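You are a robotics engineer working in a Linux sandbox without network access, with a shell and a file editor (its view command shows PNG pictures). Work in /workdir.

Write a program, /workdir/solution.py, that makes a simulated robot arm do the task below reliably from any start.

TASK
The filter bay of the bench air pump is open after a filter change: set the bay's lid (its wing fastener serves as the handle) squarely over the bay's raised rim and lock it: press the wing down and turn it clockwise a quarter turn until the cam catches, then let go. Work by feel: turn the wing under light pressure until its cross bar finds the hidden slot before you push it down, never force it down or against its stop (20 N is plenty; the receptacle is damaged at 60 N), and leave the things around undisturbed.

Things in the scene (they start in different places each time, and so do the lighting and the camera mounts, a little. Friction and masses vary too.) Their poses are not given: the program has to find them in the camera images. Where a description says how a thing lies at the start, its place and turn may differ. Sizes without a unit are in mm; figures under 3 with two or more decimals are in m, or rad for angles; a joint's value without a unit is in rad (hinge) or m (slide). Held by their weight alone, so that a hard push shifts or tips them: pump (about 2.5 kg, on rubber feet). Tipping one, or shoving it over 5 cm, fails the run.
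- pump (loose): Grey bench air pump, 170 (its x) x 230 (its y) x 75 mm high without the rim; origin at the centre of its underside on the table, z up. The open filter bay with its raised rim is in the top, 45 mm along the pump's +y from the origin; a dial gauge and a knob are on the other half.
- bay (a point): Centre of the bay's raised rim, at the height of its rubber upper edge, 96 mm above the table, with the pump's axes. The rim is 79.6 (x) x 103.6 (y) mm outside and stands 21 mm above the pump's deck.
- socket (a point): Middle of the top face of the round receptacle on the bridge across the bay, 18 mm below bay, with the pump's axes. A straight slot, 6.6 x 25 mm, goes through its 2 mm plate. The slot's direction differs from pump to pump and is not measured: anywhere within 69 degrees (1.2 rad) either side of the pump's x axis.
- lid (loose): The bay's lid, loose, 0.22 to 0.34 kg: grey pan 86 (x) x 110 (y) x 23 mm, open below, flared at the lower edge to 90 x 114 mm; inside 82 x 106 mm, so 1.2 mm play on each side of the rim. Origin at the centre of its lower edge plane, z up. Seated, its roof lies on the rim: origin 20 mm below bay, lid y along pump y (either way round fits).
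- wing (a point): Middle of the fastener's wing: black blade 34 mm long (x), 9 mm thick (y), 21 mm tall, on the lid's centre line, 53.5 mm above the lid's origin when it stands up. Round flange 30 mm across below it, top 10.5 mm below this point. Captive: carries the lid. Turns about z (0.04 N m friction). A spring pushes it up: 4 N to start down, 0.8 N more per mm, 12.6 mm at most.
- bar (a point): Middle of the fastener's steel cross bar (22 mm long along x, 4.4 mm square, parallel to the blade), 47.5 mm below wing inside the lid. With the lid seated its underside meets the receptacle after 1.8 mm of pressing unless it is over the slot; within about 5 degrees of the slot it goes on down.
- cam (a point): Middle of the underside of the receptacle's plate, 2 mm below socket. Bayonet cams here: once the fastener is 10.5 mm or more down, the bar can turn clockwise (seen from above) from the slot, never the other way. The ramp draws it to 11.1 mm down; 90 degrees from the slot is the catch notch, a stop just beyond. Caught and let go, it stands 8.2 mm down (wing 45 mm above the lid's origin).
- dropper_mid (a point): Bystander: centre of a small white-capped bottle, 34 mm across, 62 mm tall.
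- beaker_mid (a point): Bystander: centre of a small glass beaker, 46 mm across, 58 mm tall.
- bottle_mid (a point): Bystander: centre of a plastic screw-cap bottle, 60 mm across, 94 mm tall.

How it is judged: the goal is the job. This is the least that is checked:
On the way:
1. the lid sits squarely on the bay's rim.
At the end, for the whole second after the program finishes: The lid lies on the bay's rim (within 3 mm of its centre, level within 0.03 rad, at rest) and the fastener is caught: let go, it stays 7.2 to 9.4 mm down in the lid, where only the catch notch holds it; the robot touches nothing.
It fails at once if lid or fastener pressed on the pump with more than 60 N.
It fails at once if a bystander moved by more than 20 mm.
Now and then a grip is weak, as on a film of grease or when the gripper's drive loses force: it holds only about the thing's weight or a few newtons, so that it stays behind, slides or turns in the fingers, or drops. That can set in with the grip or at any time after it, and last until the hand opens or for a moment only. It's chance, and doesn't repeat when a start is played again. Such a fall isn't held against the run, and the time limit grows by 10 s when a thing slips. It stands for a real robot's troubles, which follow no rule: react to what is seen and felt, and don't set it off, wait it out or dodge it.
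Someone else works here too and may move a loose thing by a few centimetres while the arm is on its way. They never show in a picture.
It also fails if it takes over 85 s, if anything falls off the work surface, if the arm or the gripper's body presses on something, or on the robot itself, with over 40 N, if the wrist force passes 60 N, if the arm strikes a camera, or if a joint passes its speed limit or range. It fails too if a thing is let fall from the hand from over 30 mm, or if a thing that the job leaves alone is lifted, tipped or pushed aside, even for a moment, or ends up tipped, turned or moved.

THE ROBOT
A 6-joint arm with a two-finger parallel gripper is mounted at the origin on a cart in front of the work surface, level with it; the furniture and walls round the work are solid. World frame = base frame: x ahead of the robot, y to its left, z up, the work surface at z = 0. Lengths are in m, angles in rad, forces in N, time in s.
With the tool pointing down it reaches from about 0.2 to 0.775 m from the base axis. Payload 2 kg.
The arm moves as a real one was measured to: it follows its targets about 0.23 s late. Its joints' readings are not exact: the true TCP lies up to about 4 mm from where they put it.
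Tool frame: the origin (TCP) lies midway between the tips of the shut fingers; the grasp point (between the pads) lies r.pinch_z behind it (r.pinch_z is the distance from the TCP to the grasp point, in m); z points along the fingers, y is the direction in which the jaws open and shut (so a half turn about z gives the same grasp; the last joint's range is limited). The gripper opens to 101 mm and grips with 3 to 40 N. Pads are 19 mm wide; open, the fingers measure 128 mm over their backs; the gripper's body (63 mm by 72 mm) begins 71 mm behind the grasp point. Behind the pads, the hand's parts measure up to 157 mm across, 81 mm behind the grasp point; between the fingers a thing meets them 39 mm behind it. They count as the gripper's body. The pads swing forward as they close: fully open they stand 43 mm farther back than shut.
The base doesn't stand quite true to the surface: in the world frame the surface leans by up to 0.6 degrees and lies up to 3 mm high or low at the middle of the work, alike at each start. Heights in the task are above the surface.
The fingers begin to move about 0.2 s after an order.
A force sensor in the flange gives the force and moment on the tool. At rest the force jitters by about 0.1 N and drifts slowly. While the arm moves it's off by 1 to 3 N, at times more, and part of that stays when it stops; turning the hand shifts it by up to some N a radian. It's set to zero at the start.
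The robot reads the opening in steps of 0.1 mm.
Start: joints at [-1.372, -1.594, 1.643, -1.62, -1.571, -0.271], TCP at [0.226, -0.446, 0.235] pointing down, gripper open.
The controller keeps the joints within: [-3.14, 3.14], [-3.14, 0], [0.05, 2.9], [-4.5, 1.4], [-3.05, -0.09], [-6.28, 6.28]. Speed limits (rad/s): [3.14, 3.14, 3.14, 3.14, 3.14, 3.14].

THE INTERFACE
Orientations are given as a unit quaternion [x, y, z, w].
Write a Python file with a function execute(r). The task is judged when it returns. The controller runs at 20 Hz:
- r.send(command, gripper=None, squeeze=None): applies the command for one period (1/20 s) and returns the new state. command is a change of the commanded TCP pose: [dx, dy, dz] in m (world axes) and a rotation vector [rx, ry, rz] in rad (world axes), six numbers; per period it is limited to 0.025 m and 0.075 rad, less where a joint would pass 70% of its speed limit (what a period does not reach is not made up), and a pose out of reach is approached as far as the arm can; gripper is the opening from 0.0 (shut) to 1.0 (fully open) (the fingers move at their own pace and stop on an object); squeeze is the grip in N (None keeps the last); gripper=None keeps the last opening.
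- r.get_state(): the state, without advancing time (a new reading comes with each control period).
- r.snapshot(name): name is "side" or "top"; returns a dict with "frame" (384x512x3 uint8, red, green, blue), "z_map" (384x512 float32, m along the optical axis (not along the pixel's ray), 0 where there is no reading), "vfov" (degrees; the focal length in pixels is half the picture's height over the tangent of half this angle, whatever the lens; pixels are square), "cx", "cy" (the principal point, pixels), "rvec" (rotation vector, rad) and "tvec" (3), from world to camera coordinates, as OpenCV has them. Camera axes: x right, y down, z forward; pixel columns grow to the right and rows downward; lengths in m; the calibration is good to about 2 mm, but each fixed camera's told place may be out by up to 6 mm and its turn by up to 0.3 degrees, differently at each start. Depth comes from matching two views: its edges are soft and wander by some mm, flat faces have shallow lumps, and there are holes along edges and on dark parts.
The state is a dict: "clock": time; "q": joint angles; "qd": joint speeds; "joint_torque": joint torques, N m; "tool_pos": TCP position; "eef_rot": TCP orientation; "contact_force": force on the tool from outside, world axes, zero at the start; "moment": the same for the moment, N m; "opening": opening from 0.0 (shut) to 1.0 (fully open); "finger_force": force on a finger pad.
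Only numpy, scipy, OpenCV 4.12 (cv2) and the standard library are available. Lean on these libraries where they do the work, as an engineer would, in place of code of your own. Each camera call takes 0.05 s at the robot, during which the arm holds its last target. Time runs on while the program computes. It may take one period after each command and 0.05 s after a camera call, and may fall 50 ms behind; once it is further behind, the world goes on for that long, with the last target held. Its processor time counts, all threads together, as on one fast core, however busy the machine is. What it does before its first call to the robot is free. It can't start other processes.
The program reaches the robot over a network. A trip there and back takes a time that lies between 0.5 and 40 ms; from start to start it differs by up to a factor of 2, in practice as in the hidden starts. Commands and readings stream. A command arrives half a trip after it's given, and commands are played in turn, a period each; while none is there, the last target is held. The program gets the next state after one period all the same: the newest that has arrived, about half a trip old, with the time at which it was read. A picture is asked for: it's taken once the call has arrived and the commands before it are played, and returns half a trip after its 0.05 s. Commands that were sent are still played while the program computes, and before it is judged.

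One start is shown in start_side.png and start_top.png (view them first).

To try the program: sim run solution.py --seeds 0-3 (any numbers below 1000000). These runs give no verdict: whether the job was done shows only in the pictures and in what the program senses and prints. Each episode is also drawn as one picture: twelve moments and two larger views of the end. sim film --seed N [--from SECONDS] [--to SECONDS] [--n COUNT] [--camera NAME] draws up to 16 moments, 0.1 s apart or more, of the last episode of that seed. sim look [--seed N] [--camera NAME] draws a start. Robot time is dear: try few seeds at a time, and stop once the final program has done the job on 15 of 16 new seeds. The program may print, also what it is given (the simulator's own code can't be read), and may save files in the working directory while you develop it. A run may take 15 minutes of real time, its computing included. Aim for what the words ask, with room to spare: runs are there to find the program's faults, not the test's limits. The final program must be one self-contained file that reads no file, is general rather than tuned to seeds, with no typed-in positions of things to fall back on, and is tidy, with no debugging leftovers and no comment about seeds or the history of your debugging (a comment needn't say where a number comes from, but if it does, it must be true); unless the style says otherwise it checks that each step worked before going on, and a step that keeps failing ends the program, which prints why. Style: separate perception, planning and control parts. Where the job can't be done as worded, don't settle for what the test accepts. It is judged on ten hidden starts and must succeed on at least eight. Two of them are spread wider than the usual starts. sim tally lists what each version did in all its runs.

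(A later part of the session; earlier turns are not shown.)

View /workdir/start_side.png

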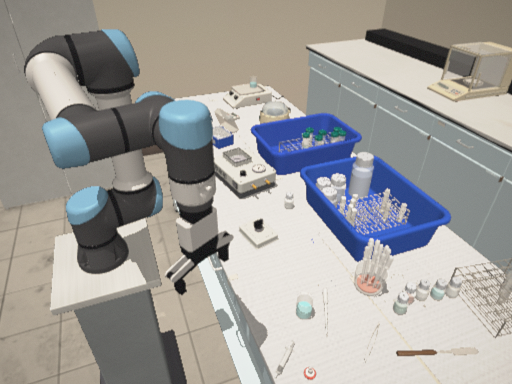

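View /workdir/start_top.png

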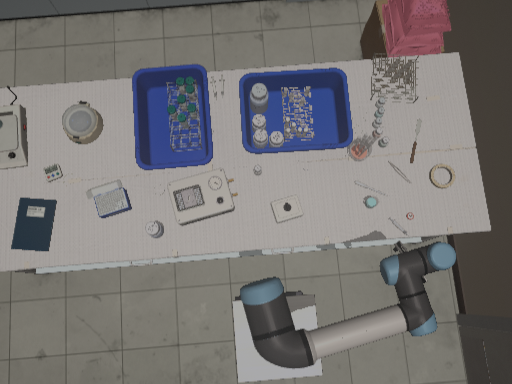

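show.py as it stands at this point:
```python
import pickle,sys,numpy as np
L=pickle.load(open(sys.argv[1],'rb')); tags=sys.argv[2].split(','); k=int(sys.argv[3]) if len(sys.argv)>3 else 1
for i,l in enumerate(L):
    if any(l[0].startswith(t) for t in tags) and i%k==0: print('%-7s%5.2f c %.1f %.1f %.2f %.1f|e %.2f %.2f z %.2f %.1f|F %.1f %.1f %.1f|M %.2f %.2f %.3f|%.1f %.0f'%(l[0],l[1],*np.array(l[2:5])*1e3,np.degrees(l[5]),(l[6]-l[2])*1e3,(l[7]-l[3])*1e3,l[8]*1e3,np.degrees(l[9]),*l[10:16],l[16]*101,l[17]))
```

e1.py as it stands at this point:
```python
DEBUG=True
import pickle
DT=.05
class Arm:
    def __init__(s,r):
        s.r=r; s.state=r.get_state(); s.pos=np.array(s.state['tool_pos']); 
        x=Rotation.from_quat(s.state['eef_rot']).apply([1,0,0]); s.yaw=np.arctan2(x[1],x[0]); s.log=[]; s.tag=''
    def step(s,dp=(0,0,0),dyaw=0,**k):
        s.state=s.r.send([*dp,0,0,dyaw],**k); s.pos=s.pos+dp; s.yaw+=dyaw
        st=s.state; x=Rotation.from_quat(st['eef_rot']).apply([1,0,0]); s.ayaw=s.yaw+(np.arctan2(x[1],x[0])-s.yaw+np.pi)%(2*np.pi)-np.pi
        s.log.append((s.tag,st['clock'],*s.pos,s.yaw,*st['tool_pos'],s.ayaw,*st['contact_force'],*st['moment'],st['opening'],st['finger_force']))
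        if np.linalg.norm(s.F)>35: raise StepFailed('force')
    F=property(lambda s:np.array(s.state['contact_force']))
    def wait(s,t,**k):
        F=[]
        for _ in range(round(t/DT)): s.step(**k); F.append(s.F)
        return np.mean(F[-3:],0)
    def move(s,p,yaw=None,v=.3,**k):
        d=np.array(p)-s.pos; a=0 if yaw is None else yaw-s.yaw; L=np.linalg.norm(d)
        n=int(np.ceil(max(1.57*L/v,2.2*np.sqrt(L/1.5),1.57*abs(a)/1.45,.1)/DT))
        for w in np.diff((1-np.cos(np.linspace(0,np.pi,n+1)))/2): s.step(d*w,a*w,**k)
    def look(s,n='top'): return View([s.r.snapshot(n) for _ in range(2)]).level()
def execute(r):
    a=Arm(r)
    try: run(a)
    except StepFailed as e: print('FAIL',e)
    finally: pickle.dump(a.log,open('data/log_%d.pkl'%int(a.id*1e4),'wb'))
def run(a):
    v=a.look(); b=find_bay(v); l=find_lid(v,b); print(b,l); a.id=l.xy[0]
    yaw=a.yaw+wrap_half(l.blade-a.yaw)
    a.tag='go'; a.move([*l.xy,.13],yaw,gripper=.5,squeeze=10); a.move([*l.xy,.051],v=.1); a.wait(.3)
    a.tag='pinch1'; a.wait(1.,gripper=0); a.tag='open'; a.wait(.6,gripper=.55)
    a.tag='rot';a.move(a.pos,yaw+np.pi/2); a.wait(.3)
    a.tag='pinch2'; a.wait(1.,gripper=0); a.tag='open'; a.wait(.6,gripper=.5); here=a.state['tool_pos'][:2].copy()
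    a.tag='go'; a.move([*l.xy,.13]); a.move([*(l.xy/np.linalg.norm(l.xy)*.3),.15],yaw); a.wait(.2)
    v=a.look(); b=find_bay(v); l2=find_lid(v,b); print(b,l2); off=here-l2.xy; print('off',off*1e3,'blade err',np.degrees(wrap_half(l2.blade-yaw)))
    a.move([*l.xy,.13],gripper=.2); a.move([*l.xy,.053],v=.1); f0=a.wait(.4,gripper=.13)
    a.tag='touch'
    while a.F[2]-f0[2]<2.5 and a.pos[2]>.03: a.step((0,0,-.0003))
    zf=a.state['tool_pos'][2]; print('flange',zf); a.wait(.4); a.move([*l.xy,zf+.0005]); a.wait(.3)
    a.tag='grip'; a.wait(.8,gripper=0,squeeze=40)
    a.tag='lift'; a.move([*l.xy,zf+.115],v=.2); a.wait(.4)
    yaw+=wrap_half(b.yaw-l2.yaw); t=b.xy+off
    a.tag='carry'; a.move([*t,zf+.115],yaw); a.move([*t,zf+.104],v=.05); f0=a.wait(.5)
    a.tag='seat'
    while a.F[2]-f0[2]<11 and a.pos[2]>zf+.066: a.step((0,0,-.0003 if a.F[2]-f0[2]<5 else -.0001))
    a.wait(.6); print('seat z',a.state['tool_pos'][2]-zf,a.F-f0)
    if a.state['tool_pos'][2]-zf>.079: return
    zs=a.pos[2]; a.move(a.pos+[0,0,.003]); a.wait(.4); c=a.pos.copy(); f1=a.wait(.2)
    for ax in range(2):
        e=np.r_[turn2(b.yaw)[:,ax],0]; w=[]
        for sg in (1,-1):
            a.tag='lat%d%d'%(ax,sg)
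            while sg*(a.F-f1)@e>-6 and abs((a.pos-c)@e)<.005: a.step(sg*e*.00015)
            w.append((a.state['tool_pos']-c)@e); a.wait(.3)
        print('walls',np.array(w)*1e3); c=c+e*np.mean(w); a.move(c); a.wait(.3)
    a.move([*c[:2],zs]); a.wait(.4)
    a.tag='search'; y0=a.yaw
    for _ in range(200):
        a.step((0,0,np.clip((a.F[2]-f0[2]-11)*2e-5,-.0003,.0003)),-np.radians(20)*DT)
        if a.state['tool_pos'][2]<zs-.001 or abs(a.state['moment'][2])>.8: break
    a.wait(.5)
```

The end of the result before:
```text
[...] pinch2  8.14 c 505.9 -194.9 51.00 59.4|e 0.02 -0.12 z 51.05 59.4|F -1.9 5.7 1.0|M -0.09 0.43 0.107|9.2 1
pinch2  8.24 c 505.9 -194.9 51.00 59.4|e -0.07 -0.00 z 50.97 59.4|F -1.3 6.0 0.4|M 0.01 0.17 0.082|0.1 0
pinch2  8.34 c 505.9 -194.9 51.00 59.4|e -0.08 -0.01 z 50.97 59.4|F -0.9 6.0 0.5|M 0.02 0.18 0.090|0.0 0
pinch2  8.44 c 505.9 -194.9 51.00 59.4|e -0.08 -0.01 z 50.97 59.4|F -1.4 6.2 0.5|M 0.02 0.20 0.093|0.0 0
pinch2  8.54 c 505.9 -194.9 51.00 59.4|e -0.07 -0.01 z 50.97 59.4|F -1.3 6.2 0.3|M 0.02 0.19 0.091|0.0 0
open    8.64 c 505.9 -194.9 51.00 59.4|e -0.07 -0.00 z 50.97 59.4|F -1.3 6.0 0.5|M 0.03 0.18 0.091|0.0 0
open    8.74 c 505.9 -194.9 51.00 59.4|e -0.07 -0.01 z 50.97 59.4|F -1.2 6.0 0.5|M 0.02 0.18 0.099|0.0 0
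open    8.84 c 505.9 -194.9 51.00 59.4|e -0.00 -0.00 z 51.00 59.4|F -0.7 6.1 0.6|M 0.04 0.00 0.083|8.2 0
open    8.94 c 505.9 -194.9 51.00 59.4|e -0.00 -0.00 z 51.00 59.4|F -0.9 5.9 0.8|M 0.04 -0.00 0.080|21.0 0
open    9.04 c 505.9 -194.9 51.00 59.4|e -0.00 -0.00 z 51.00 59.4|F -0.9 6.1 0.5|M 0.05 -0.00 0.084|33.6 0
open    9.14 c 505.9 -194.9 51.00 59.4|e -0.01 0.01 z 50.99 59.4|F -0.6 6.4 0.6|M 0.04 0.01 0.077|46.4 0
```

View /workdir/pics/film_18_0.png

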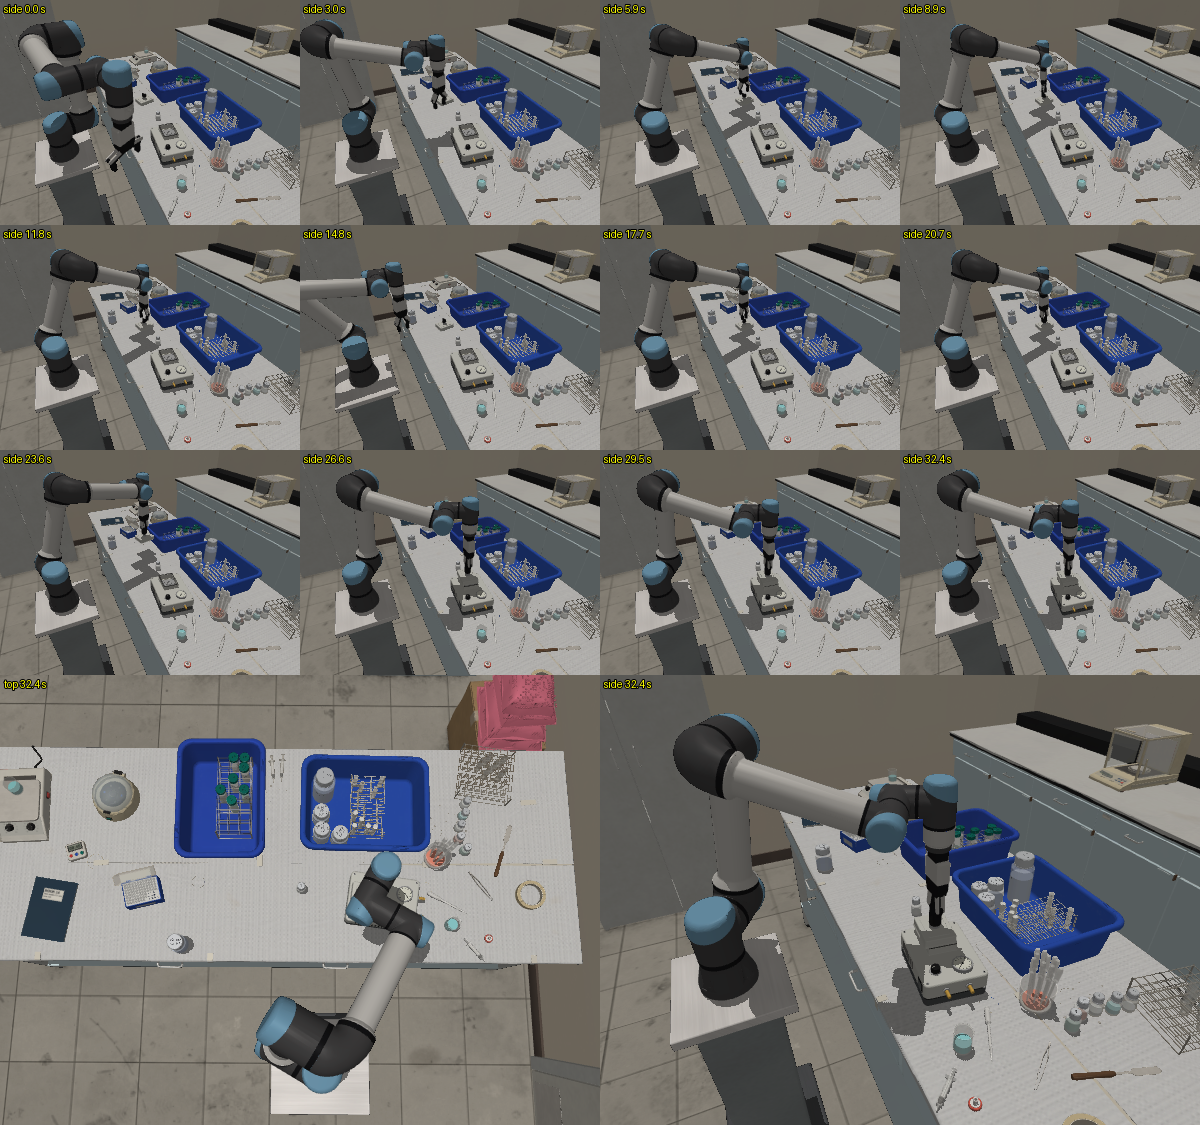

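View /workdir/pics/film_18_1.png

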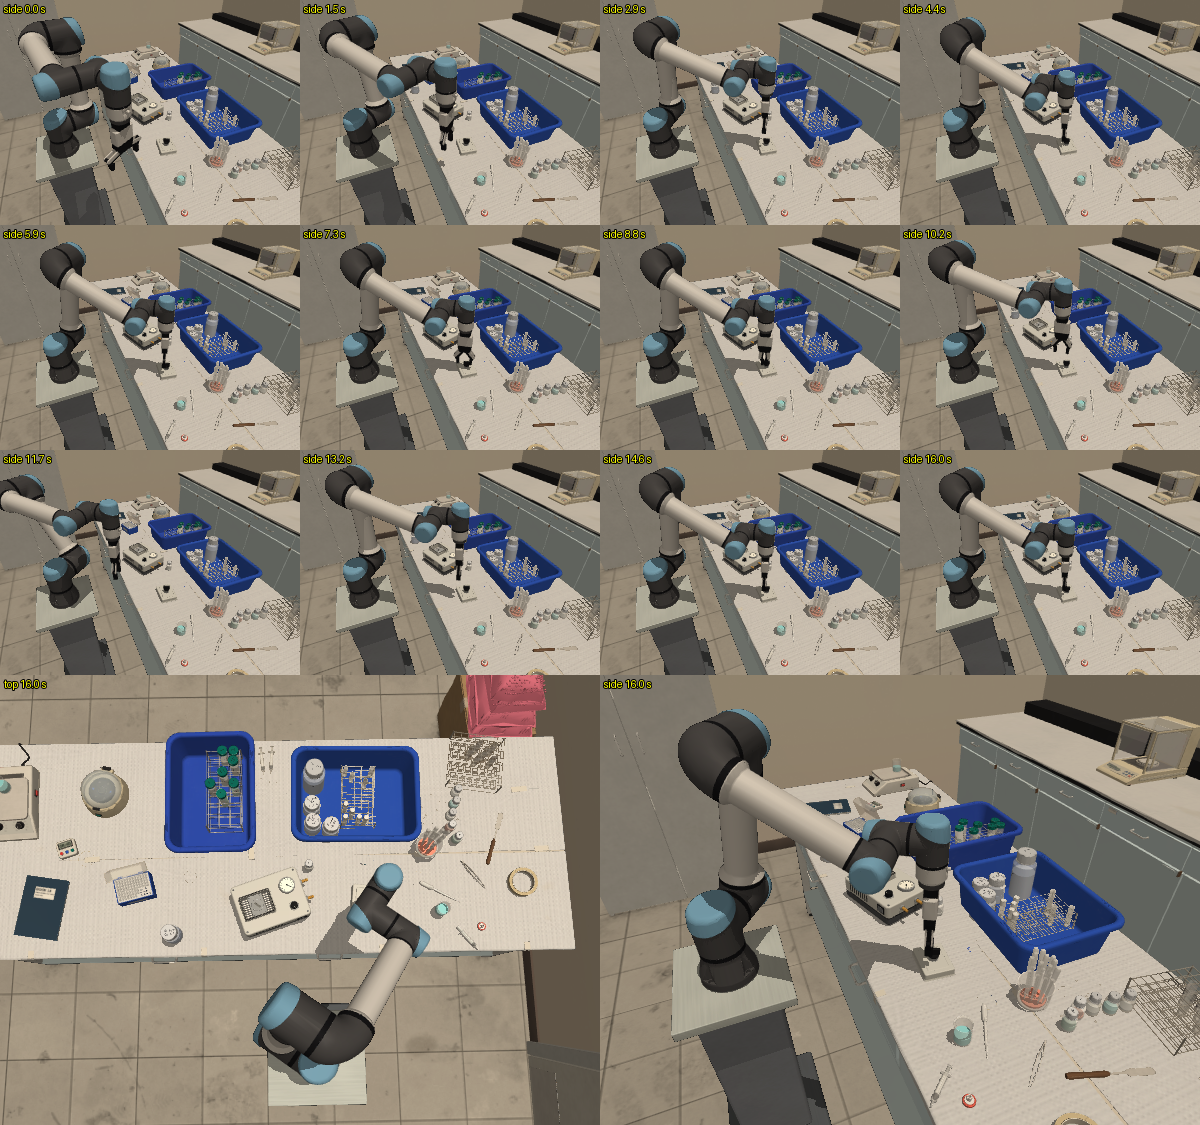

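```bash
cd /workdir; python3 - <<'E'
s=open('e1.py').read()
s=s[:s.index('def run(a)')]
s=s.replace("def look(s,n='top'): return View([s.r.snapshot(n) for _ in range(2)]).level()","""def look(s,n='top'):
        sh=[s.r.snapshot(n) for _ in range(2)]; s.shots.append((s.tag,n,sh,s.state)); return View(sh).level()""").replace("s.log=[];","s.log=[]; s.shots=[];")
s=s.replace("    finally: ","    finally: pickle.dump(a.shots,open('data/shots_%d.pkl'%int(a.id*1e4),'wb')); ")
s+='''
def run(a):
    v=a.look(); b=find_bay(v); l=find_lid(v,b); a.id=l.xy[0]
    yaw=a.yaw+wrap_half(l.blade-a.yaw)
    a.tag='go'; a.move([*l.xy,.13],yaw,gripper=.6,squeeze=10); a.wait(.3)
    sp=find_wings(a.look('side'),plane_grid(l.xy,(.035,.035),.002,.05))[0][:2]; print('side',(sp-l.xy)*1e3); p=l.xy*.4+sp*.6
    a.move([*p,.051],v=.15); a.wait(.2)
    a.tag='pinch1'; a.wait(.8,gripper=0); a.tag='open'; a.wait(.6,gripper=.75)
    a.tag='rot';a.move(a.pos,yaw+np.pi/2)
    a.tag='pinch2'; a.wait(.8,gripper=0); a.tag='open'; a.wait(.5,gripper=.5); here=p
    a.tag='go'; a.move([*p,.13]); a.move([*(p/np.linalg.norm(p)*.3),.15],yaw); a.wait(.2)
    v=a.look(); a.look('side'); b=find_bay(v); l2=find_lid(v,b); off=here-l2.xy; print('off',off*1e3,'blade err',np.degrees(wrap_half(l2.blade-yaw)))
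    a.move([*p,.13],gripper=.2); a.move([*p,.051],v=.15); f0=a.wait(.3,gripper=.13)
    a.tag='touch'
    while a.F[2]-f0[2]<2.5 and a.pos[2]>.03: a.step((0,0,-.0004))
    zf=a.state['tool_pos'][2]; print('flange',zf); a.move([*p,zf+.0003]); a.wait(.3)
    a.tag='grip'; a.wait(.5,gripper=0,squeeze=40)
    a.tag='lift'; a.move([*p,zf+.115],v=.25)
    yaw+=wrap_half(b.yaw-l2.yaw); t=b.xy+off
    a.tag='carry'; a.move([*t,zf+.115],yaw); a.move([*t,zf+.101],v=.05); f0=a.wait(.6); m0=a.state['moment']; a.look('side')
    def attempt(t,adm=True):
        a.move([*a.pos[:2],zf+.101],v=.06); a.move([*t,zf+.101],v=.05); a.wait(.25); zc=None; n=0
        while n<50:
            F=a.F-f0; P=a.state['tool_pos']
            if zc is None and F[2]>2: zc=P[2]
            if F[2]>2: n+=1
            dxy=np.clip(F[:2]*3e-5,-.0002,.0002) if adm and F[2]>1.5 else np.zeros(2)
            vz=-.0005 if a.pos[2]>zf+.082 else -.0002
            if F[2]>2: vz=np.clip((F[2]-9)*6e-5,-.0003,.0003)
            a.step((*dxy,vz))
            if P[2]<zf+.079 and F[2]>7: break
        F=a.F-f0; M=a.state['moment']-m0
        print('%.1f try'%a.state['clock'],((t-t0)*1e3).round(1),'contact %.1f end %.1f'%((zc-zf)*1e3,(P[2]-zf)*1e3),'at',((P[:2]-t0)*1e3).round(1),F.round(1),M.round(2))
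        return P[2]<zf+.079
    t0=t.copy(); a.tag='seat'
    for o in [(0,0),(-1,0),(0,1),(1,0),(0,-1),(-1,1),(1,1),(1,-1),(-1,-1)]:
        if attempt(t+turn2(b.yaw)@o*.0045): break
    else: return
    a.wait(.4); zs=a.pos[2]; a.move(a.pos+[0,0,.005]); a.wait(.4); c=a.pos.copy()
    for ax in range(2):
        e=np.r_[turn2(b.yaw)[:,ax],0]; w=[]
        for sg in (1,-1):
            a.tag='lat%d%d'%(ax,sg)
            while sg*(a.F-f0)@e>-4 and abs((a.pos-c)@e)<.005: a.step(sg*e*.0002)
            w.append((a.state['tool_pos']-c)@e)
        print('walls',np.array(w)*1e3); c=c+e*np.mean(w); a.move(c); a.wait(.2)
    print('centre',(c[:2]-t0)*1e3); t0=c[:2].copy(); a.tag='map'; a.look('side')
    for o in [(2.5,0),(0,-3.5),(-4.5,0),(4,4),(-3,-3),(0,6)]:
        if a.state['clock']>78: break
        attempt(t0+turn2(b.yaw)@o*.001)
'''
open('e2.py','w').write(s)
E
cat p_head.py p_perc.py e2.py > x1.py; sim run x1.py --seeds 0-1
```

```text
seed 0: ran (79.73 s, 0.27 s of it while the program computed)
  peaks (forces smoothed over 0.04 s; joint_speed as a share of its limit): {'wrist_N': 9.28, 'joint_speed': 0.43}
  printed:
    bay q 0.8492765177349613
    lid q 0.93 0.88 pan-wing [1.5 0.7] [ 0.06 -0.16]
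    side [-4.  4.]
    bay q 0.8424924296935922
    lid q 0.94 0.87 pan-wing [2.7 0.9] [0.49 0.16]
    off [1.61370813 4.33254163] blade err -17.386863409663
    flange 0.04187929873710465
    27.2 try [0. 0.] contact 96.2 end 91.9 at [-0.2  1.2] [ 0.  -0.1  8.8] [-0.42  0.01  0.02]
    31.0 try [-4.4  0.7] contact 96.6 end 92.8 at [-5.1  1.2] [-0.3 -0.   9. ] [-0.06 -0.08 -0.  ]
    35.0 try [0.7 4.4] contact 96.2 end 91.6 at [0.5 5.6] [0.1 0.1 8.8] [-0.42  0.04  0.01]
    39.0 try [ 4.4 -0.7] contact 96.2 end 92.0 at [4.2 0.5] [0.2 0.3 8.9] [-0.34  0.1   0.03]
    43.7 try [-0.7 -4.4] contact 92.4 end 75.4 at [ 0.4 -4.5] [-0.7  1.   7.4] [0.17 0.05 0.05]
    walls [3.44362324 0.13501917]
    walls [ 0.31252822 -3.00130653]
    centre [ 1.64277767 -5.97364867]
    54.8 try [ 2.5 -0.4] contact 91.2 end 76.0 at [ 1.4 -0.2] [-2.9  1.2  7.2] [0.4  1.05 0.03]
    60.2 try [-0.5 -3.5] contact 93.7 end 75.0 at [-0.6 -1. ] [-0.9  0.9  7.7] [0.17 0.19 0.02]
    64.5 try [-4.4  0.7] contact 96.6 end 92.6 at [-5.7  1.1] [0.  0.1 9. ] [-0.04 -0.34 -0.  ]
    68.6 try [4.6 3.3] contact 96.2 end 92.7 at [4.5 3.8] [ 0.2 -0.2  9.3] [-0.13  0.19 -0.  ]
    74.0 try [-3.4 -2.5] contact 94.3 end 75.5 at [-1.4 -0.9] [-1.6  1.6  7.2] [ 0.47  0.42 -0.01]
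    78.4 try [0.9 5.9] contact 96.2 end 91.8 at [0.6 7.1] [0.1 0.2 8.5] [-0.48 -0.01  0.02]
seed 1: ran (58.35 s, 0.24 s of it while the program computed)
  peaks (forces smoothed over 0.04 s; joint_speed as a share of its limit): {'wrist_N': 10.52, 'joint_speed': 0.43}
  printed:
    bay q 0.8466331808243978
    lid q 0.96 0.91 pan-wing [ 1.  -0.2] [-0.12  0.13]
    side [  8. -14.]
    bay q 0.838846062228981
    lid q 0.96 0.90 pan-wing [0.6 0.3] [-0.1   0.16]
    off [  8.66251889 -11.59951802] blade err 0.3225737139326479
    flange 0.040666394856433356
    24.0 try [0. 0.] contact 94.8 end 78.2 at [-0.3  1.4] [-2.2  1.2  7.3] [ 0.3   0.9  -0.05]
    walls [ 3.01803037 -0.34508597]
    walls [ 2.94784387 -0.30218936]
    centre [0.53679733 3.03330985]
    35.4 try [2.4 0.8] contact 94.2 end 78.3 at [1.1 0.5] [-3.2 -0.7  7.6] [-0.33  1.17 -0.04]
    40.0 try [ 1.1 -3.3] contact 96.7 end 78.3 at [ 0.5 -1.2] [-3.3  0.6  7.4] [ 0.21  1.03 -0.01]
    44.1 try [-4.3 -1.5] contact 98.2 end 95.5 at [-5.2 -1.7] [-0.1 -0.1  8.9] [ 0.1  -0.29 -0.03]
    47.9 try [2.5 5.1] contact 98.2 end 95.7 at [2.3 5.3] [0.1 0.2 9.1] [-0.08  0.03 -0.01]
    52.9 try [-1.9 -3.8] contact 96.3 end 78.2 at [-0.9 -1.6] [-2.5  0.8  7.7] [ 0.09  0.79 -0.02]
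    57.0 try [-1.9  5.7] contact 98.2 end 94.6 at [-2.5  6.6] [ 0.1 -0.1  8.8] [-0.6  -0.09  0.02]
seed 0 drawn, picture: /workdir/pics/film_20_0.png
seed 1 drawn, picture: /workdir/pics/film_20_1.png
2 run
```

```bash
cd /workdir; python3 show.py data/log_5059.pkl lat 2; python3 show.py data/log_5059.pkl seat 2; python3 - <<'E'
import pickle,cv2,numpy as np
S=pickle.load(open('data/shots_5912.pkl','rb'))
print([(s[0],s[1]) for s in S])
ims=[cv2.resize(S[i][2][0]['frame'][y:y+120,x:x+150,::-1],None,fx=4,fy=4,interpolation=cv2.INTER_CUBIC) for i,x,y in ((0,120,130),(2,120,130),(1,190,90),(4,220,150))]
cv2.imwrite('a.png',np.vstack([np.hstack(ims[:2]),np.hstack(ims[2:])]))
E
```

View /workdir/a.png

```text
lat01  25.02 c 496.8 183.4 122.57 -2.5|e -0.52 -0.06 z 122.13 -2.5|F 2.7 4.2 -4.2|M 0.29 -0.36 0.027|7.4 35
lat01  25.12 c 497.2 183.5 122.57 -2.5|e -0.85 -0.18 z 122.19 -2.5|F 1.8 3.9 -4.2|M 0.21 -0.16 0.035|7.4 35
lat01  25.23 c 497.6 183.6 122.57 -2.5|e -1.08 -0.24 z 122.22 -2.5|F 1.0 3.6 -3.5|M 0.15 0.09 0.050|7.4 35
lat01  25.32 c 498.0 183.8 122.57 -2.5|e -1.16 -0.27 z 122.23 -2.5|F 1.6 3.6 -3.2|M 0.14 0.11 0.070|7.4 35
lat01  25.43 c 498.3 183.9 122.57 -2.5|e -1.20 -0.28 z 122.24 -2.5|F 0.8 3.9 -3.1|M 0.13 0.12 0.061|7.4 35
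lat01  25.52 c 498.7 184.0 122.57 -2.5|e -1.22 -0.29 z 122.24 -2.5|F 1.1 3.6 -3.5|M 0.13 0.12 0.058|7.4 35
lat01  25.62 c 499.1 184.2 122.57 -2.5|e -1.22 -0.30 z 122.25 -2.5|F 1.2 3.5 -3.5|M 0.13 0.14 0.061|7.4 35
lat01  25.73 c 499.5 184.3 122.57 -2.5|e -1.21 -0.29 z 122.25 -2.5|F 1.3 3.6 -3.3|M 0.14 0.11 0.057|7.4 35
lat01  25.82 c 499.9 184.4 122.57 -2.5|e -1.22 -0.29 z 122.24 -2.5|F 1.2 3.5 -3.1|M 0.13 0.13 0.054|7.4 35
lat01  25.93 c 500.2 184.6 122.57 -2.5|e -1.35 -0.36 z 122.17 -2.5|F 0.3 3.2 -3.4|M -0.12 0.57 0.045|7.4 35
lat01  26.02 c 500.6 184.7 122.57 -2.5|e -1.54 -0.42 z 122.06 -2.5|F -1.5 2.5 -3.7|M -0.29 1.06 0.044|7.4 35
lat01  26.12 c 501.0 184.8 122.57 -2.5|e -1.72 -0.48 z 121.96 -2.5|F -2.7 2.1 -3.8|M -0.47 1.52 0.027|7.4 35
lat0-1 26.23 c 500.6 184.7 122.57 -2.5|e -1.16 -0.28 z 121.84 -2.5|F -4.2 1.4 -3.8|M -0.64 1.99 0.022|7.4 35
lat0-1 26.32 c 500.2 184.6 122.57 -2.5|e -0.70 -0.12 z 121.78 -2.5|F -4.4 1.3 -3.5|M -0.73 2.18 0.027|7.4 35
lat0-1 26.43 c 499.9 184.4 122.57 -2.5|e -0.37 -0.02 z 121.79 -2.5|F -4.3 1.2 -3.6|M -0.66 2.02 0.027|7.4 35
lat0-1 26.52 c 499.5 184.3 122.57 -2.5|e -0.10 0.03 z 121.86 -2.5|F -3.3 1.6 -3.8|M -0.58 1.65 0.025|7.4 35
lat0-1 26.62 c 499.1 184.2 122.57 -2.5|e 0.12 0.11 z 121.94 -2.5|F -2.1 1.9 -3.7|M -0.46 1.23 0.021|7.4 35
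lat0-1 26.73 c 498.7 184.0 122.57 -2.5|e 0.32 0.17 z 122.05 -2.5|F -0.8 2.3 -3.5|M -0.30 0.79 0.017|7.4 35
lat0-1 26.82 c 498.3 183.9 122.57 -2.5|e 0.50 0.24 z 122.15 -2.5|F 0.3 2.8 -3.3|M -0.08 0.35 0.033|7.4 35
lat0-1 26.93 c 498.0 183.8 122.57 -2.5|e 0.68 0.31 z 122.25 -2.5|F 1.6 3.5 -2.7|M 0.12 -0.05 0.049|7.4 35
lat0-1 27.02 c 497.6 183.6 122.57 -2.5|e 0.72 0.33 z 122.29 -2.5|F 1.7 3.6 -3.4|M 0.11 -0.04 0.055|7.4 35
lat0-1 27.12 c 497.2 183.5 122.57 -2.5|e 0.72 0.33 z 122.28 -2.5|F 1.5 3.1 -3.2|M 0.10 -0.05 0.037|7.4 35
lat0-1 27.23 c 496.8 183.4 122.57 -2.5|e 0.72 0.33 z 122.28 -2.5|F 1.8 3.2 -3.5|M 0.10 -0.05 0.030|7.4 35
lat0-1 27.32 c 496.4 183.3 122.57 -2.5|e 0.72 0.33 z 122.28 -2.5|F 1.8 3.5 -3.6|M 0.11 -0.05 0.043|7.4 35
lat0-1 27.43 c 496.1 183.1 122.57 -2.5|e 0.72 0.33 z 122.29 -2.5|F 1.9 3.6 -3.3|M 0.10 -0.03 0.054|7.4 35
lat0-1 27.52 c 495.7 183.0 122.57 -2.5|e 0.72 0.33 z 122.29 -2.5|F 1.7 3.5 -3.6|M 0.17 -0.16 0.035|7.4 35
lat0-1 27.62 c 495.3 182.9 122.57 -2.5|e 0.87 0.41 z 122.30 -2.5|F 4.4 4.5 -5.5|M 0.44 -0.96 0.013|7.4 35
lat0-1 27.73 c 496.4 183.2 122.57 -2.5|e -0.42 -0.05 z 122.30 -2.5|F 7.0 5.6 -7.9|M 0.70 -1.81 0.034|7.4 35
lat0-1 27.82 c 497.7 183.7 122.57 -2.5|e -1.75 -0.48 z 122.28 -2.5|F 7.0 5.6 -7.5|M 0.73 -1.93 0.015|7.4 35
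lat0-1 27.93 c 497.7 183.7 122.57 -2.5|e -1.36 -0.33 z 122.27 -2.5|F 1.6 3.8 -3.0|M 0.19 -0.05 0.047|7.4 36
lat11  28.02 c 497.6 183.9 122.57 -2.5|e -0.84 -0.38 z 122.23 -2.5|F 1.3 4.0 -3.4|M 0.14 0.12 0.069|7.4 36
lat11  28.12 c 497.5 184.3 122.57 -2.5|e -0.37 -0.62 z 122.24 -2.5|F 1.5 3.4 -3.3|M 0.08 0.06 0.059|7.4 36
lat11  28.23 c 497.4 184.6 122.57 -2.5|e -0.09 -0.81 z 122.27 -2.5|F 1.9 3.3 -3.1|M 0.03 -0.02 0.067|7.4 36
lat11  28.32 c 497.3 185.0 122.57 -2.5|e 0.02 -0.89 z 122.27 -2.5|F 1.9 3.0 -3.3|M 0.03 -0.03 0.061|7.4 36
lat11  28.43 c 497.1 185.4 122.57 -2.5|e 0.06 -0.93 z 122.27 -2.5|F 1.4 2.7 -3.3|M 0.03 -0.01 0.069|7.4 36
lat11  28.52 c 497.0 185.8 122.57 -2.5|e 0.08 -0.95 z 122.27 -2.5|F 1.8 3.1 -3.1|M 0.03 -0.02 0.060|7.4 36
lat11  28.62 c 496.9 186.2 122.57 -2.5|e 0.09 -0.95 z 122.27 -2.5|F 1.7 2.8 -3.6|M 0.03 -0.03 0.048|7.4 36
lat11  28.73 c 496.7 186.5 122.57 -2.5|e 0.10 -0.95 z 122.28 -2.5|F 1.2 3.0 -3.4|M 0.03 -0.02 0.055|7.4 36
lat11  28.82 c 496.6 186.9 122.57 -2.5|e 0.10 -0.96 z 122.28 -2.5|F 1.8 3.1 -3.4|M 0.03 -0.02 0.054|7.4 36
lat11  28.93 c 496.5 187.3 122.57 -2.5|e 0.16 -1.10 z 122.27 -2.5|F 2.6 1.5 -4.3|M -0.50 -0.37 0.033|7.4 36
lat11  29.02 c 496.4 187.7 122.57 -2.5|e 0.23 -1.33 z 122.23 -2.5|F 3.8 0.2 -5.4|M -1.04 -0.67 0.050|7.4 35
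lat1-1 29.12 c 496.4 187.7 122.57 -2.5|e 0.17 -1.18 z 122.19 -2.5|F 4.6 -1.3 -6.5|M -1.56 -0.95 0.047|7.4 35
lat1-1 29.23 c 496.5 187.3 122.57 -2.5|e -0.00 -0.69 z 122.15 -2.5|F 4.8 -2.4 -7.2|M -1.96 -1.17 0.054|7.4 35
lat1-1 29.32 c 496.6 186.9 122.57 -2.5|e -0.13 -0.32 z 122.13 -2.5|F 5.1 -2.8 -7.5|M -1.93 -1.14 0.061|7.4 35
lat1-1 29.43 c 496.7 186.5 122.57 -2.5|e -0.22 -0.06 z 122.14 -2.5|F 4.7 -2.0 -6.6|M -1.67 -1.04 0.053|7.4 35
lat1-1 29.52 c 496.9 186.2 122.57 -2.5|e -0.31 0.21 z 122.15 -2.5|F 4.0 -0.6 -5.9|M -1.26 -0.81 0.053|7.4 35
lat1-1 29.62 c 497.0 185.8 122.57 -2.5|e -0.37 0.45 z 122.19 -2.5|F 3.4 0.9 -5.1|M -0.76 -0.56 0.052|7.4 35
lat1-1 29.73 c 497.1 185.4 122.57 -2.5|e -0.45 0.69 z 122.23 -2.5|F 2.4 2.5 -3.8|M -0.26 -0.23 0.053|7.4 36
lat1-1 29.82 c 497.3 185.0 122.57 -2.5|e -0.53 0.88 z 122.26 -2.5|F 1.8 3.2 -3.4|M 0.03 -0.01 0.059|7.4 36
lat1-1 29.93 c 497.4 184.6 122.57 -2.5|e -0.54 0.91 z 122.27 -2.5|F 1.6 3.1 -3.1|M 0.03 -0.02 0.065|7.4 36
lat1-1 30.02 c 497.5 184.3 122.57 -2.5|e -0.54 0.92 z 122.28 -2.5|F 1.6 3.1 -3.2|M 0.03 -0.02 0.063|7.4 36
lat1-1 30.12 c 497.6 183.9 122.57 -2.5|e -0.54 0.91 z 122.28 -2.5|F 1.6 3.5 -3.0|M 0.03 -0.03 0.047|7.4 36
lat1-1 30.23 c 497.8 183.5 122.57 -2.5|e -0.54 0.91 z 122.27 -2.5|F 1.7 3.3 -3.2|M 0.03 -0.01 0.073|7.4 36
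lat1-1 30.32 c 497.9 183.1 122.57 -2.5|e -0.54 0.92 z 122.27 -2.5|F 1.5 3.7 -3.4|M 0.02 -0.02 0.070|7.4 36
lat1-1 30.43 c 498.0 182.7 122.57 -2.5|e -0.56 0.93 z 122.27 -2.5|F 1.6 3.9 -3.6|M 0.20 0.10 0.068|7.4 36
lat1-1 30.52 c 498.2 182.4 122.57 -2.5|e -0.67 1.11 z 122.20 -2.5|F 1.0 5.7 -4.2|M 0.70 0.17 0.039|7.4 36
lat1-1 30.62 c 498.3 182.0 122.57 -2.5|e -0.77 1.32 z 122.13 -2.5|F 0.8 7.3 -4.7|M 1.24 0.26 0.036|7.4 35
lat1-1 30.73 c 497.5 184.2 122.57 -2.5|e 0.02 -1.05 z 122.07 -2.5|F 0.6 8.8 -5.4|M 1.73 0.34 0.025|7.4 35
lat1-1 30.82 c 497.3 184.9 122.57 -2.5|e 0.21 -1.60 z 122.06 -2.5|F 1.0 7.4 -5.1|M 1.21 0.20 0.030|7.4 36
lat1-1 30.93 c 497.3 184.9 122.57 -2.5|e 0.14 -1.17 z 122.21 -2.5|F 1.9 3.5 -3.4|M 0.02 -0.05 0.074|7.4 36
seat   20.23 c 496.7 181.9 141.67 -2.5|e -0.21 -0.02 z 141.38 -2.5|F 1.4 3.3 -2.8|M 0.02 -0.02 0.058|7.4 35
seat   20.32 c 496.7 181.9 141.67 -2.5|e -0.21 -0.02 z 141.38 -2.5|F 1.2 3.2 -2.9|M 0.02 -0.03 0.065|7.4 35
seat   20.43 c 496.7 181.9 141.67 -2.5|e -0.21 -0.01 z 141.37 -2.5|F 1.6 3.2 -3.1|M 0.03 -0.04 0.061|7.4 35
seat   20.52 c 496.7 181.9 141.67 -2.5|e -0.21 -0.02 z 141.37 -2.5|F 1.4 3.2 -3.1|M 0.02 -0.03 0.057|7.4 35
seat   20.62 c 496.7 181.9 141.17 -2.5|e -0.21 -0.02 z 141.37 -2.5|F 1.3 3.0 -3.4|M 0.03 -0.02 0.048|7.4 35
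seat   20.73 c 496.7 181.9 140.17 -2.5|e -0.20 -0.02 z 141.30 -2.5|F 1.1 2.8 -3.0|M 0.02 -0.02 0.062|7.4 35
seat   20.82 c 496.7 181.9 139.17 -2.5|e -0.20 -0.02 z 140.87 -2.5|F 1.2 3.1 -2.8|M 0.03 -0.02 0.055|7.4 35
seat   20.93 c 496.7 181.9 138.17 -2.5|e -0.21 -0.01 z 140.14 -2.5|F 1.4 2.9 -3.0|M 0.02 -0.02 0.067|7.4 35
seat   21.02 c 496.7 181.9 137.17 -2.5|e -0.21 -0.02 z 139.25 -2.5|F 1.6 3.2 -3.0|M 0.03 -0.02 0.053|7.4 35
seat   21.12 c 496.7 181.9 136.17 -2.5|e -0.21 -0.02 z 138.31 -2.5|F 1.4 3.3 -2.9|M 0.02 -0.03 0.058|7.4 35
seat   21.23 c 496.7 181.9 135.17 -2.5|e -0.21 -0.01 z 137.33 -2.5|F 1.4 3.1 -3.4|M 0.09 -0.00 0.047|7.4 35
seat   21.32 c 496.7 181.9 134.17 -2.5|e -0.21 0.05 z 136.37 -2.5|F 1.3 3.8 -2.2|M 0.26 0.09 0.050|7.4 35
seat   21.43 c 496.7 181.9 133.17 -2.5|e -0.20 0.13 z 135.42 -2.5|F 1.2 4.2 -1.0|M 0.46 0.20 0.048|7.4 35
seat   21.52 c 496.7 182.0 132.57 -2.5|e -0.17 0.13 z 134.49 -2.5|F 0.6 4.9 0.2|M 0.69 0.30 0.042|7.4 35
seat   21.62 c 496.7 182.1 131.99 -2.5|e -0.04 0.14 z 133.72 -2.5|F 0.7 4.9 1.2|M 0.92 0.31 0.046|7.4 35
seat   21.73 c 496.6 182.2 131.48 -2.5|e 0.03 0.15 z 133.05 -2.5|F 0.7 4.8 2.9|M 1.00 0.27 0.029|7.4 35
seat   21.82 c 496.6 182.4 131.00 -2.5|e -0.10 0.14 z 132.27 -2.5|F 1.1 6.5 -0.2|M 1.25 0.20 0.024|7.4 35
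seat   21.93 c 496.6 182.6 130.40 -2.5|e -0.11 0.03 z 131.67 -2.5|F 0.9 5.8 -1.1|M 1.13 0.16 0.019|7.4 35
seat   22.02 c 496.6 182.7 129.80 -2.5|e -0.11 -0.02 z 131.10 -2.5|F 0.9 5.6 -1.1|M 0.98 0.11 0.025|7.4 36
seat   22.12 c 496.6 182.9 129.20 -2.5|e -0.12 -0.07 z 130.52 -2.5|F 1.2 5.3 -1.7|M 0.82 0.06 0.021|7.4 36
seat   22.23 c 496.6 182.9 128.20 -2.5|e -0.14 -0.04 z 129.91 -2.5|F 1.8 4.7 -1.5|M 0.67 0.03 0.020|7.4 35
seat   22.32 c 496.6 183.0 127.20 -2.5|e -0.18 -0.04 z 129.20 -2.5|F 1.5 4.8 -2.2|M 0.56 0.00 0.016|7.4 35
seat   22.43 c 496.6 183.1 126.20 -2.5|e -0.18 0.00 z 128.35 -2.5|F 1.7 4.2 -2.3|M 0.45 -0.01 0.026|7.4 35
seat   22.52 c 496.6 183.1 125.20 -2.5|e -0.18 0.05 z 127.40 -2.5|F 1.3 3.9 -1.8|M 0.39 -0.03 0.028|7.4 35
seat   22.62 c 496.6 183.1 124.20 -2.5|e -0.18 0.08 z 126.43 -2.5|F 1.0 4.1 -1.9|M 0.37 -0.04 0.019|7.4 35
seat   22.73 c 496.6 183.1 123.20 -2.5|e -0.19 0.06 z 125.44 -2.5|F 1.9 4.0 -2.1|M 0.35 -0.04 0.028|7.4 35
seat   22.82 c 496.6 183.1 122.20 -2.5|e -0.19 0.07 z 124.45 -2.5|F 1.9 4.1 -2.0|M 0.35 -0.05 0.022|7.4 35
seat   22.93 c 496.6 183.1 121.80 -2.5|e -0.18 0.09 z 123.45 -2.5|F 2.0 4.3 -1.9|M 0.35 -0.05 0.038|7.4 35
seat   23.02 c 496.6 183.1 121.40 -2.5|e -0.19 0.10 z 122.59 -2.5|F 1.4 4.3 -2.0|M 0.33 -0.05 0.024|7.4 35
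seat   23.12 c 496.6 183.1 121.00 -2.5|e -0.18 0.10 z 121.96 -2.5|F 1.3 4.4 -2.2|M 0.33 -0.05 0.037|7.4 35
seat   23.23 c 496.6 183.1 120.60 -2.5|e -0.18 0.10 z 121.45 -2.5|F 1.9 4.3 -2.1|M 0.34 -0.04 0.028|7.4 35
seat   23.32 c 496.6 183.1 120.20 -2.5|e -0.18 0.11 z 121.01 -2.5|F 1.2 4.3 -2.1|M 0.34 -0.04 0.025|7.4 35
seat   23.43 c 496.6 183.1 119.80 -2.5|e -0.18 0.11 z 120.59 -2.5|F 1.6 4.4 -2.0|M 0.35 -0.04 0.026|7.4 35
seat   23.52 c 496.6 183.1 119.40 -2.5|e -0.18 0.11 z 120.17 -2.5|F 1.6 4.3 -2.0|M 0.36 -0.04 0.026|7.4 35
seat   23.62 c 496.6 183.1 119.00 -2.5|e -0.18 0.11 z 119.78 -2.5|F 1.7 4.0 -1.9|M 0.35 -0.04 0.024|7.4 35
seat   23.73 c 496.6 183.1 118.60 -2.5|e -0.18 0.11 z 119.37 -2.5|F 1.4 4.3 -2.3|M 0.35 -0.04 0.040|7.4 35
seat   23.82 c 496.6 183.1 118.10 -2.5|e -0.17 0.12 z 119.04 -2.5|F 1.0 4.4 0.3|M 0.47 0.33 0.012|7.4 36
seat   23.93 c 496.5 183.2 117.67 -2.5|e -0.06 0.06 z 118.85 -2.5|F -1.2 4.3 4.0|M 0.36 0.87 0.023|7.4 36
seat   24.02 c 496.4 183.3 117.57 -2.5|e 0.02 0.05 z 118.46 -2.5|F -1.0 4.5 4.1|M 0.28 0.86 0.037|7.4 36
seat   24.12 c 496.4 183.3 117.57 -2.5|e 0.00 0.07 z 118.13 -2.5|F -1.0 3.6 4.7|M 0.19 0.79 0.027|7.4 36
seat   24.23 c 496.4 183.3 117.57 -2.5|e -0.01 0.08 z 117.95 -2.5|F -1.0 3.9 4.8|M 0.14 0.76 0.030|7.4 36
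seat   24.32 c 496.4 183.3 117.57 -2.5|e -0.01 0.08 z 117.87 -2.5|F -0.8 4.0 5.0|M 0.12 0.73 0.021|7.4 36
seat   24.43 c 496.4 183.3 118.82 -2.5|e -0.01 0.08 z 117.83 -2.5|F -0.8 3.5 4.6|M 0.11 0.73 0.030|7.4 36
seat   24.52 c 496.4 183.3 122.57 -2.5|e -0.06 0.08 z 118.00 -2.5|F -0.4 3.7 3.9|M 0.11 0.69 0.049|7.4 36
seat   24.62 c 496.4 183.3 122.57 -2.5|e -0.13 0.08 z 119.31 -2.5|F 1.6 4.4 -4.6|M 0.25 -0.14 0.016|7.4 35
seat   24.73 c 496.4 183.3 122.57 -2.5|e -0.17 0.07 z 120.64 -2.5|F 2.4 4.5 -3.8|M 0.28 -0.24 0.024|7.4 35
seat   24.82 c 496.4 183.3 122.57 -2.5|e -0.17 0.07 z 121.51 -2.5|F 2.2 4.3 -4.3|M 0.27 -0.25 0.024|7.4 35
seat   24.93 c 496.4 183.3 122.57 -2.5|e -0.18 0.07 z 121.93 -2.5|F 2.1 4.2 -4.4|M 0.28 -0.26 0.016|7.4 35
[('', 'top'), ('go', 'side'), ('go', 'top'), ('go', 'side'), ('carry', 'side'), ('map', 'side')]
```

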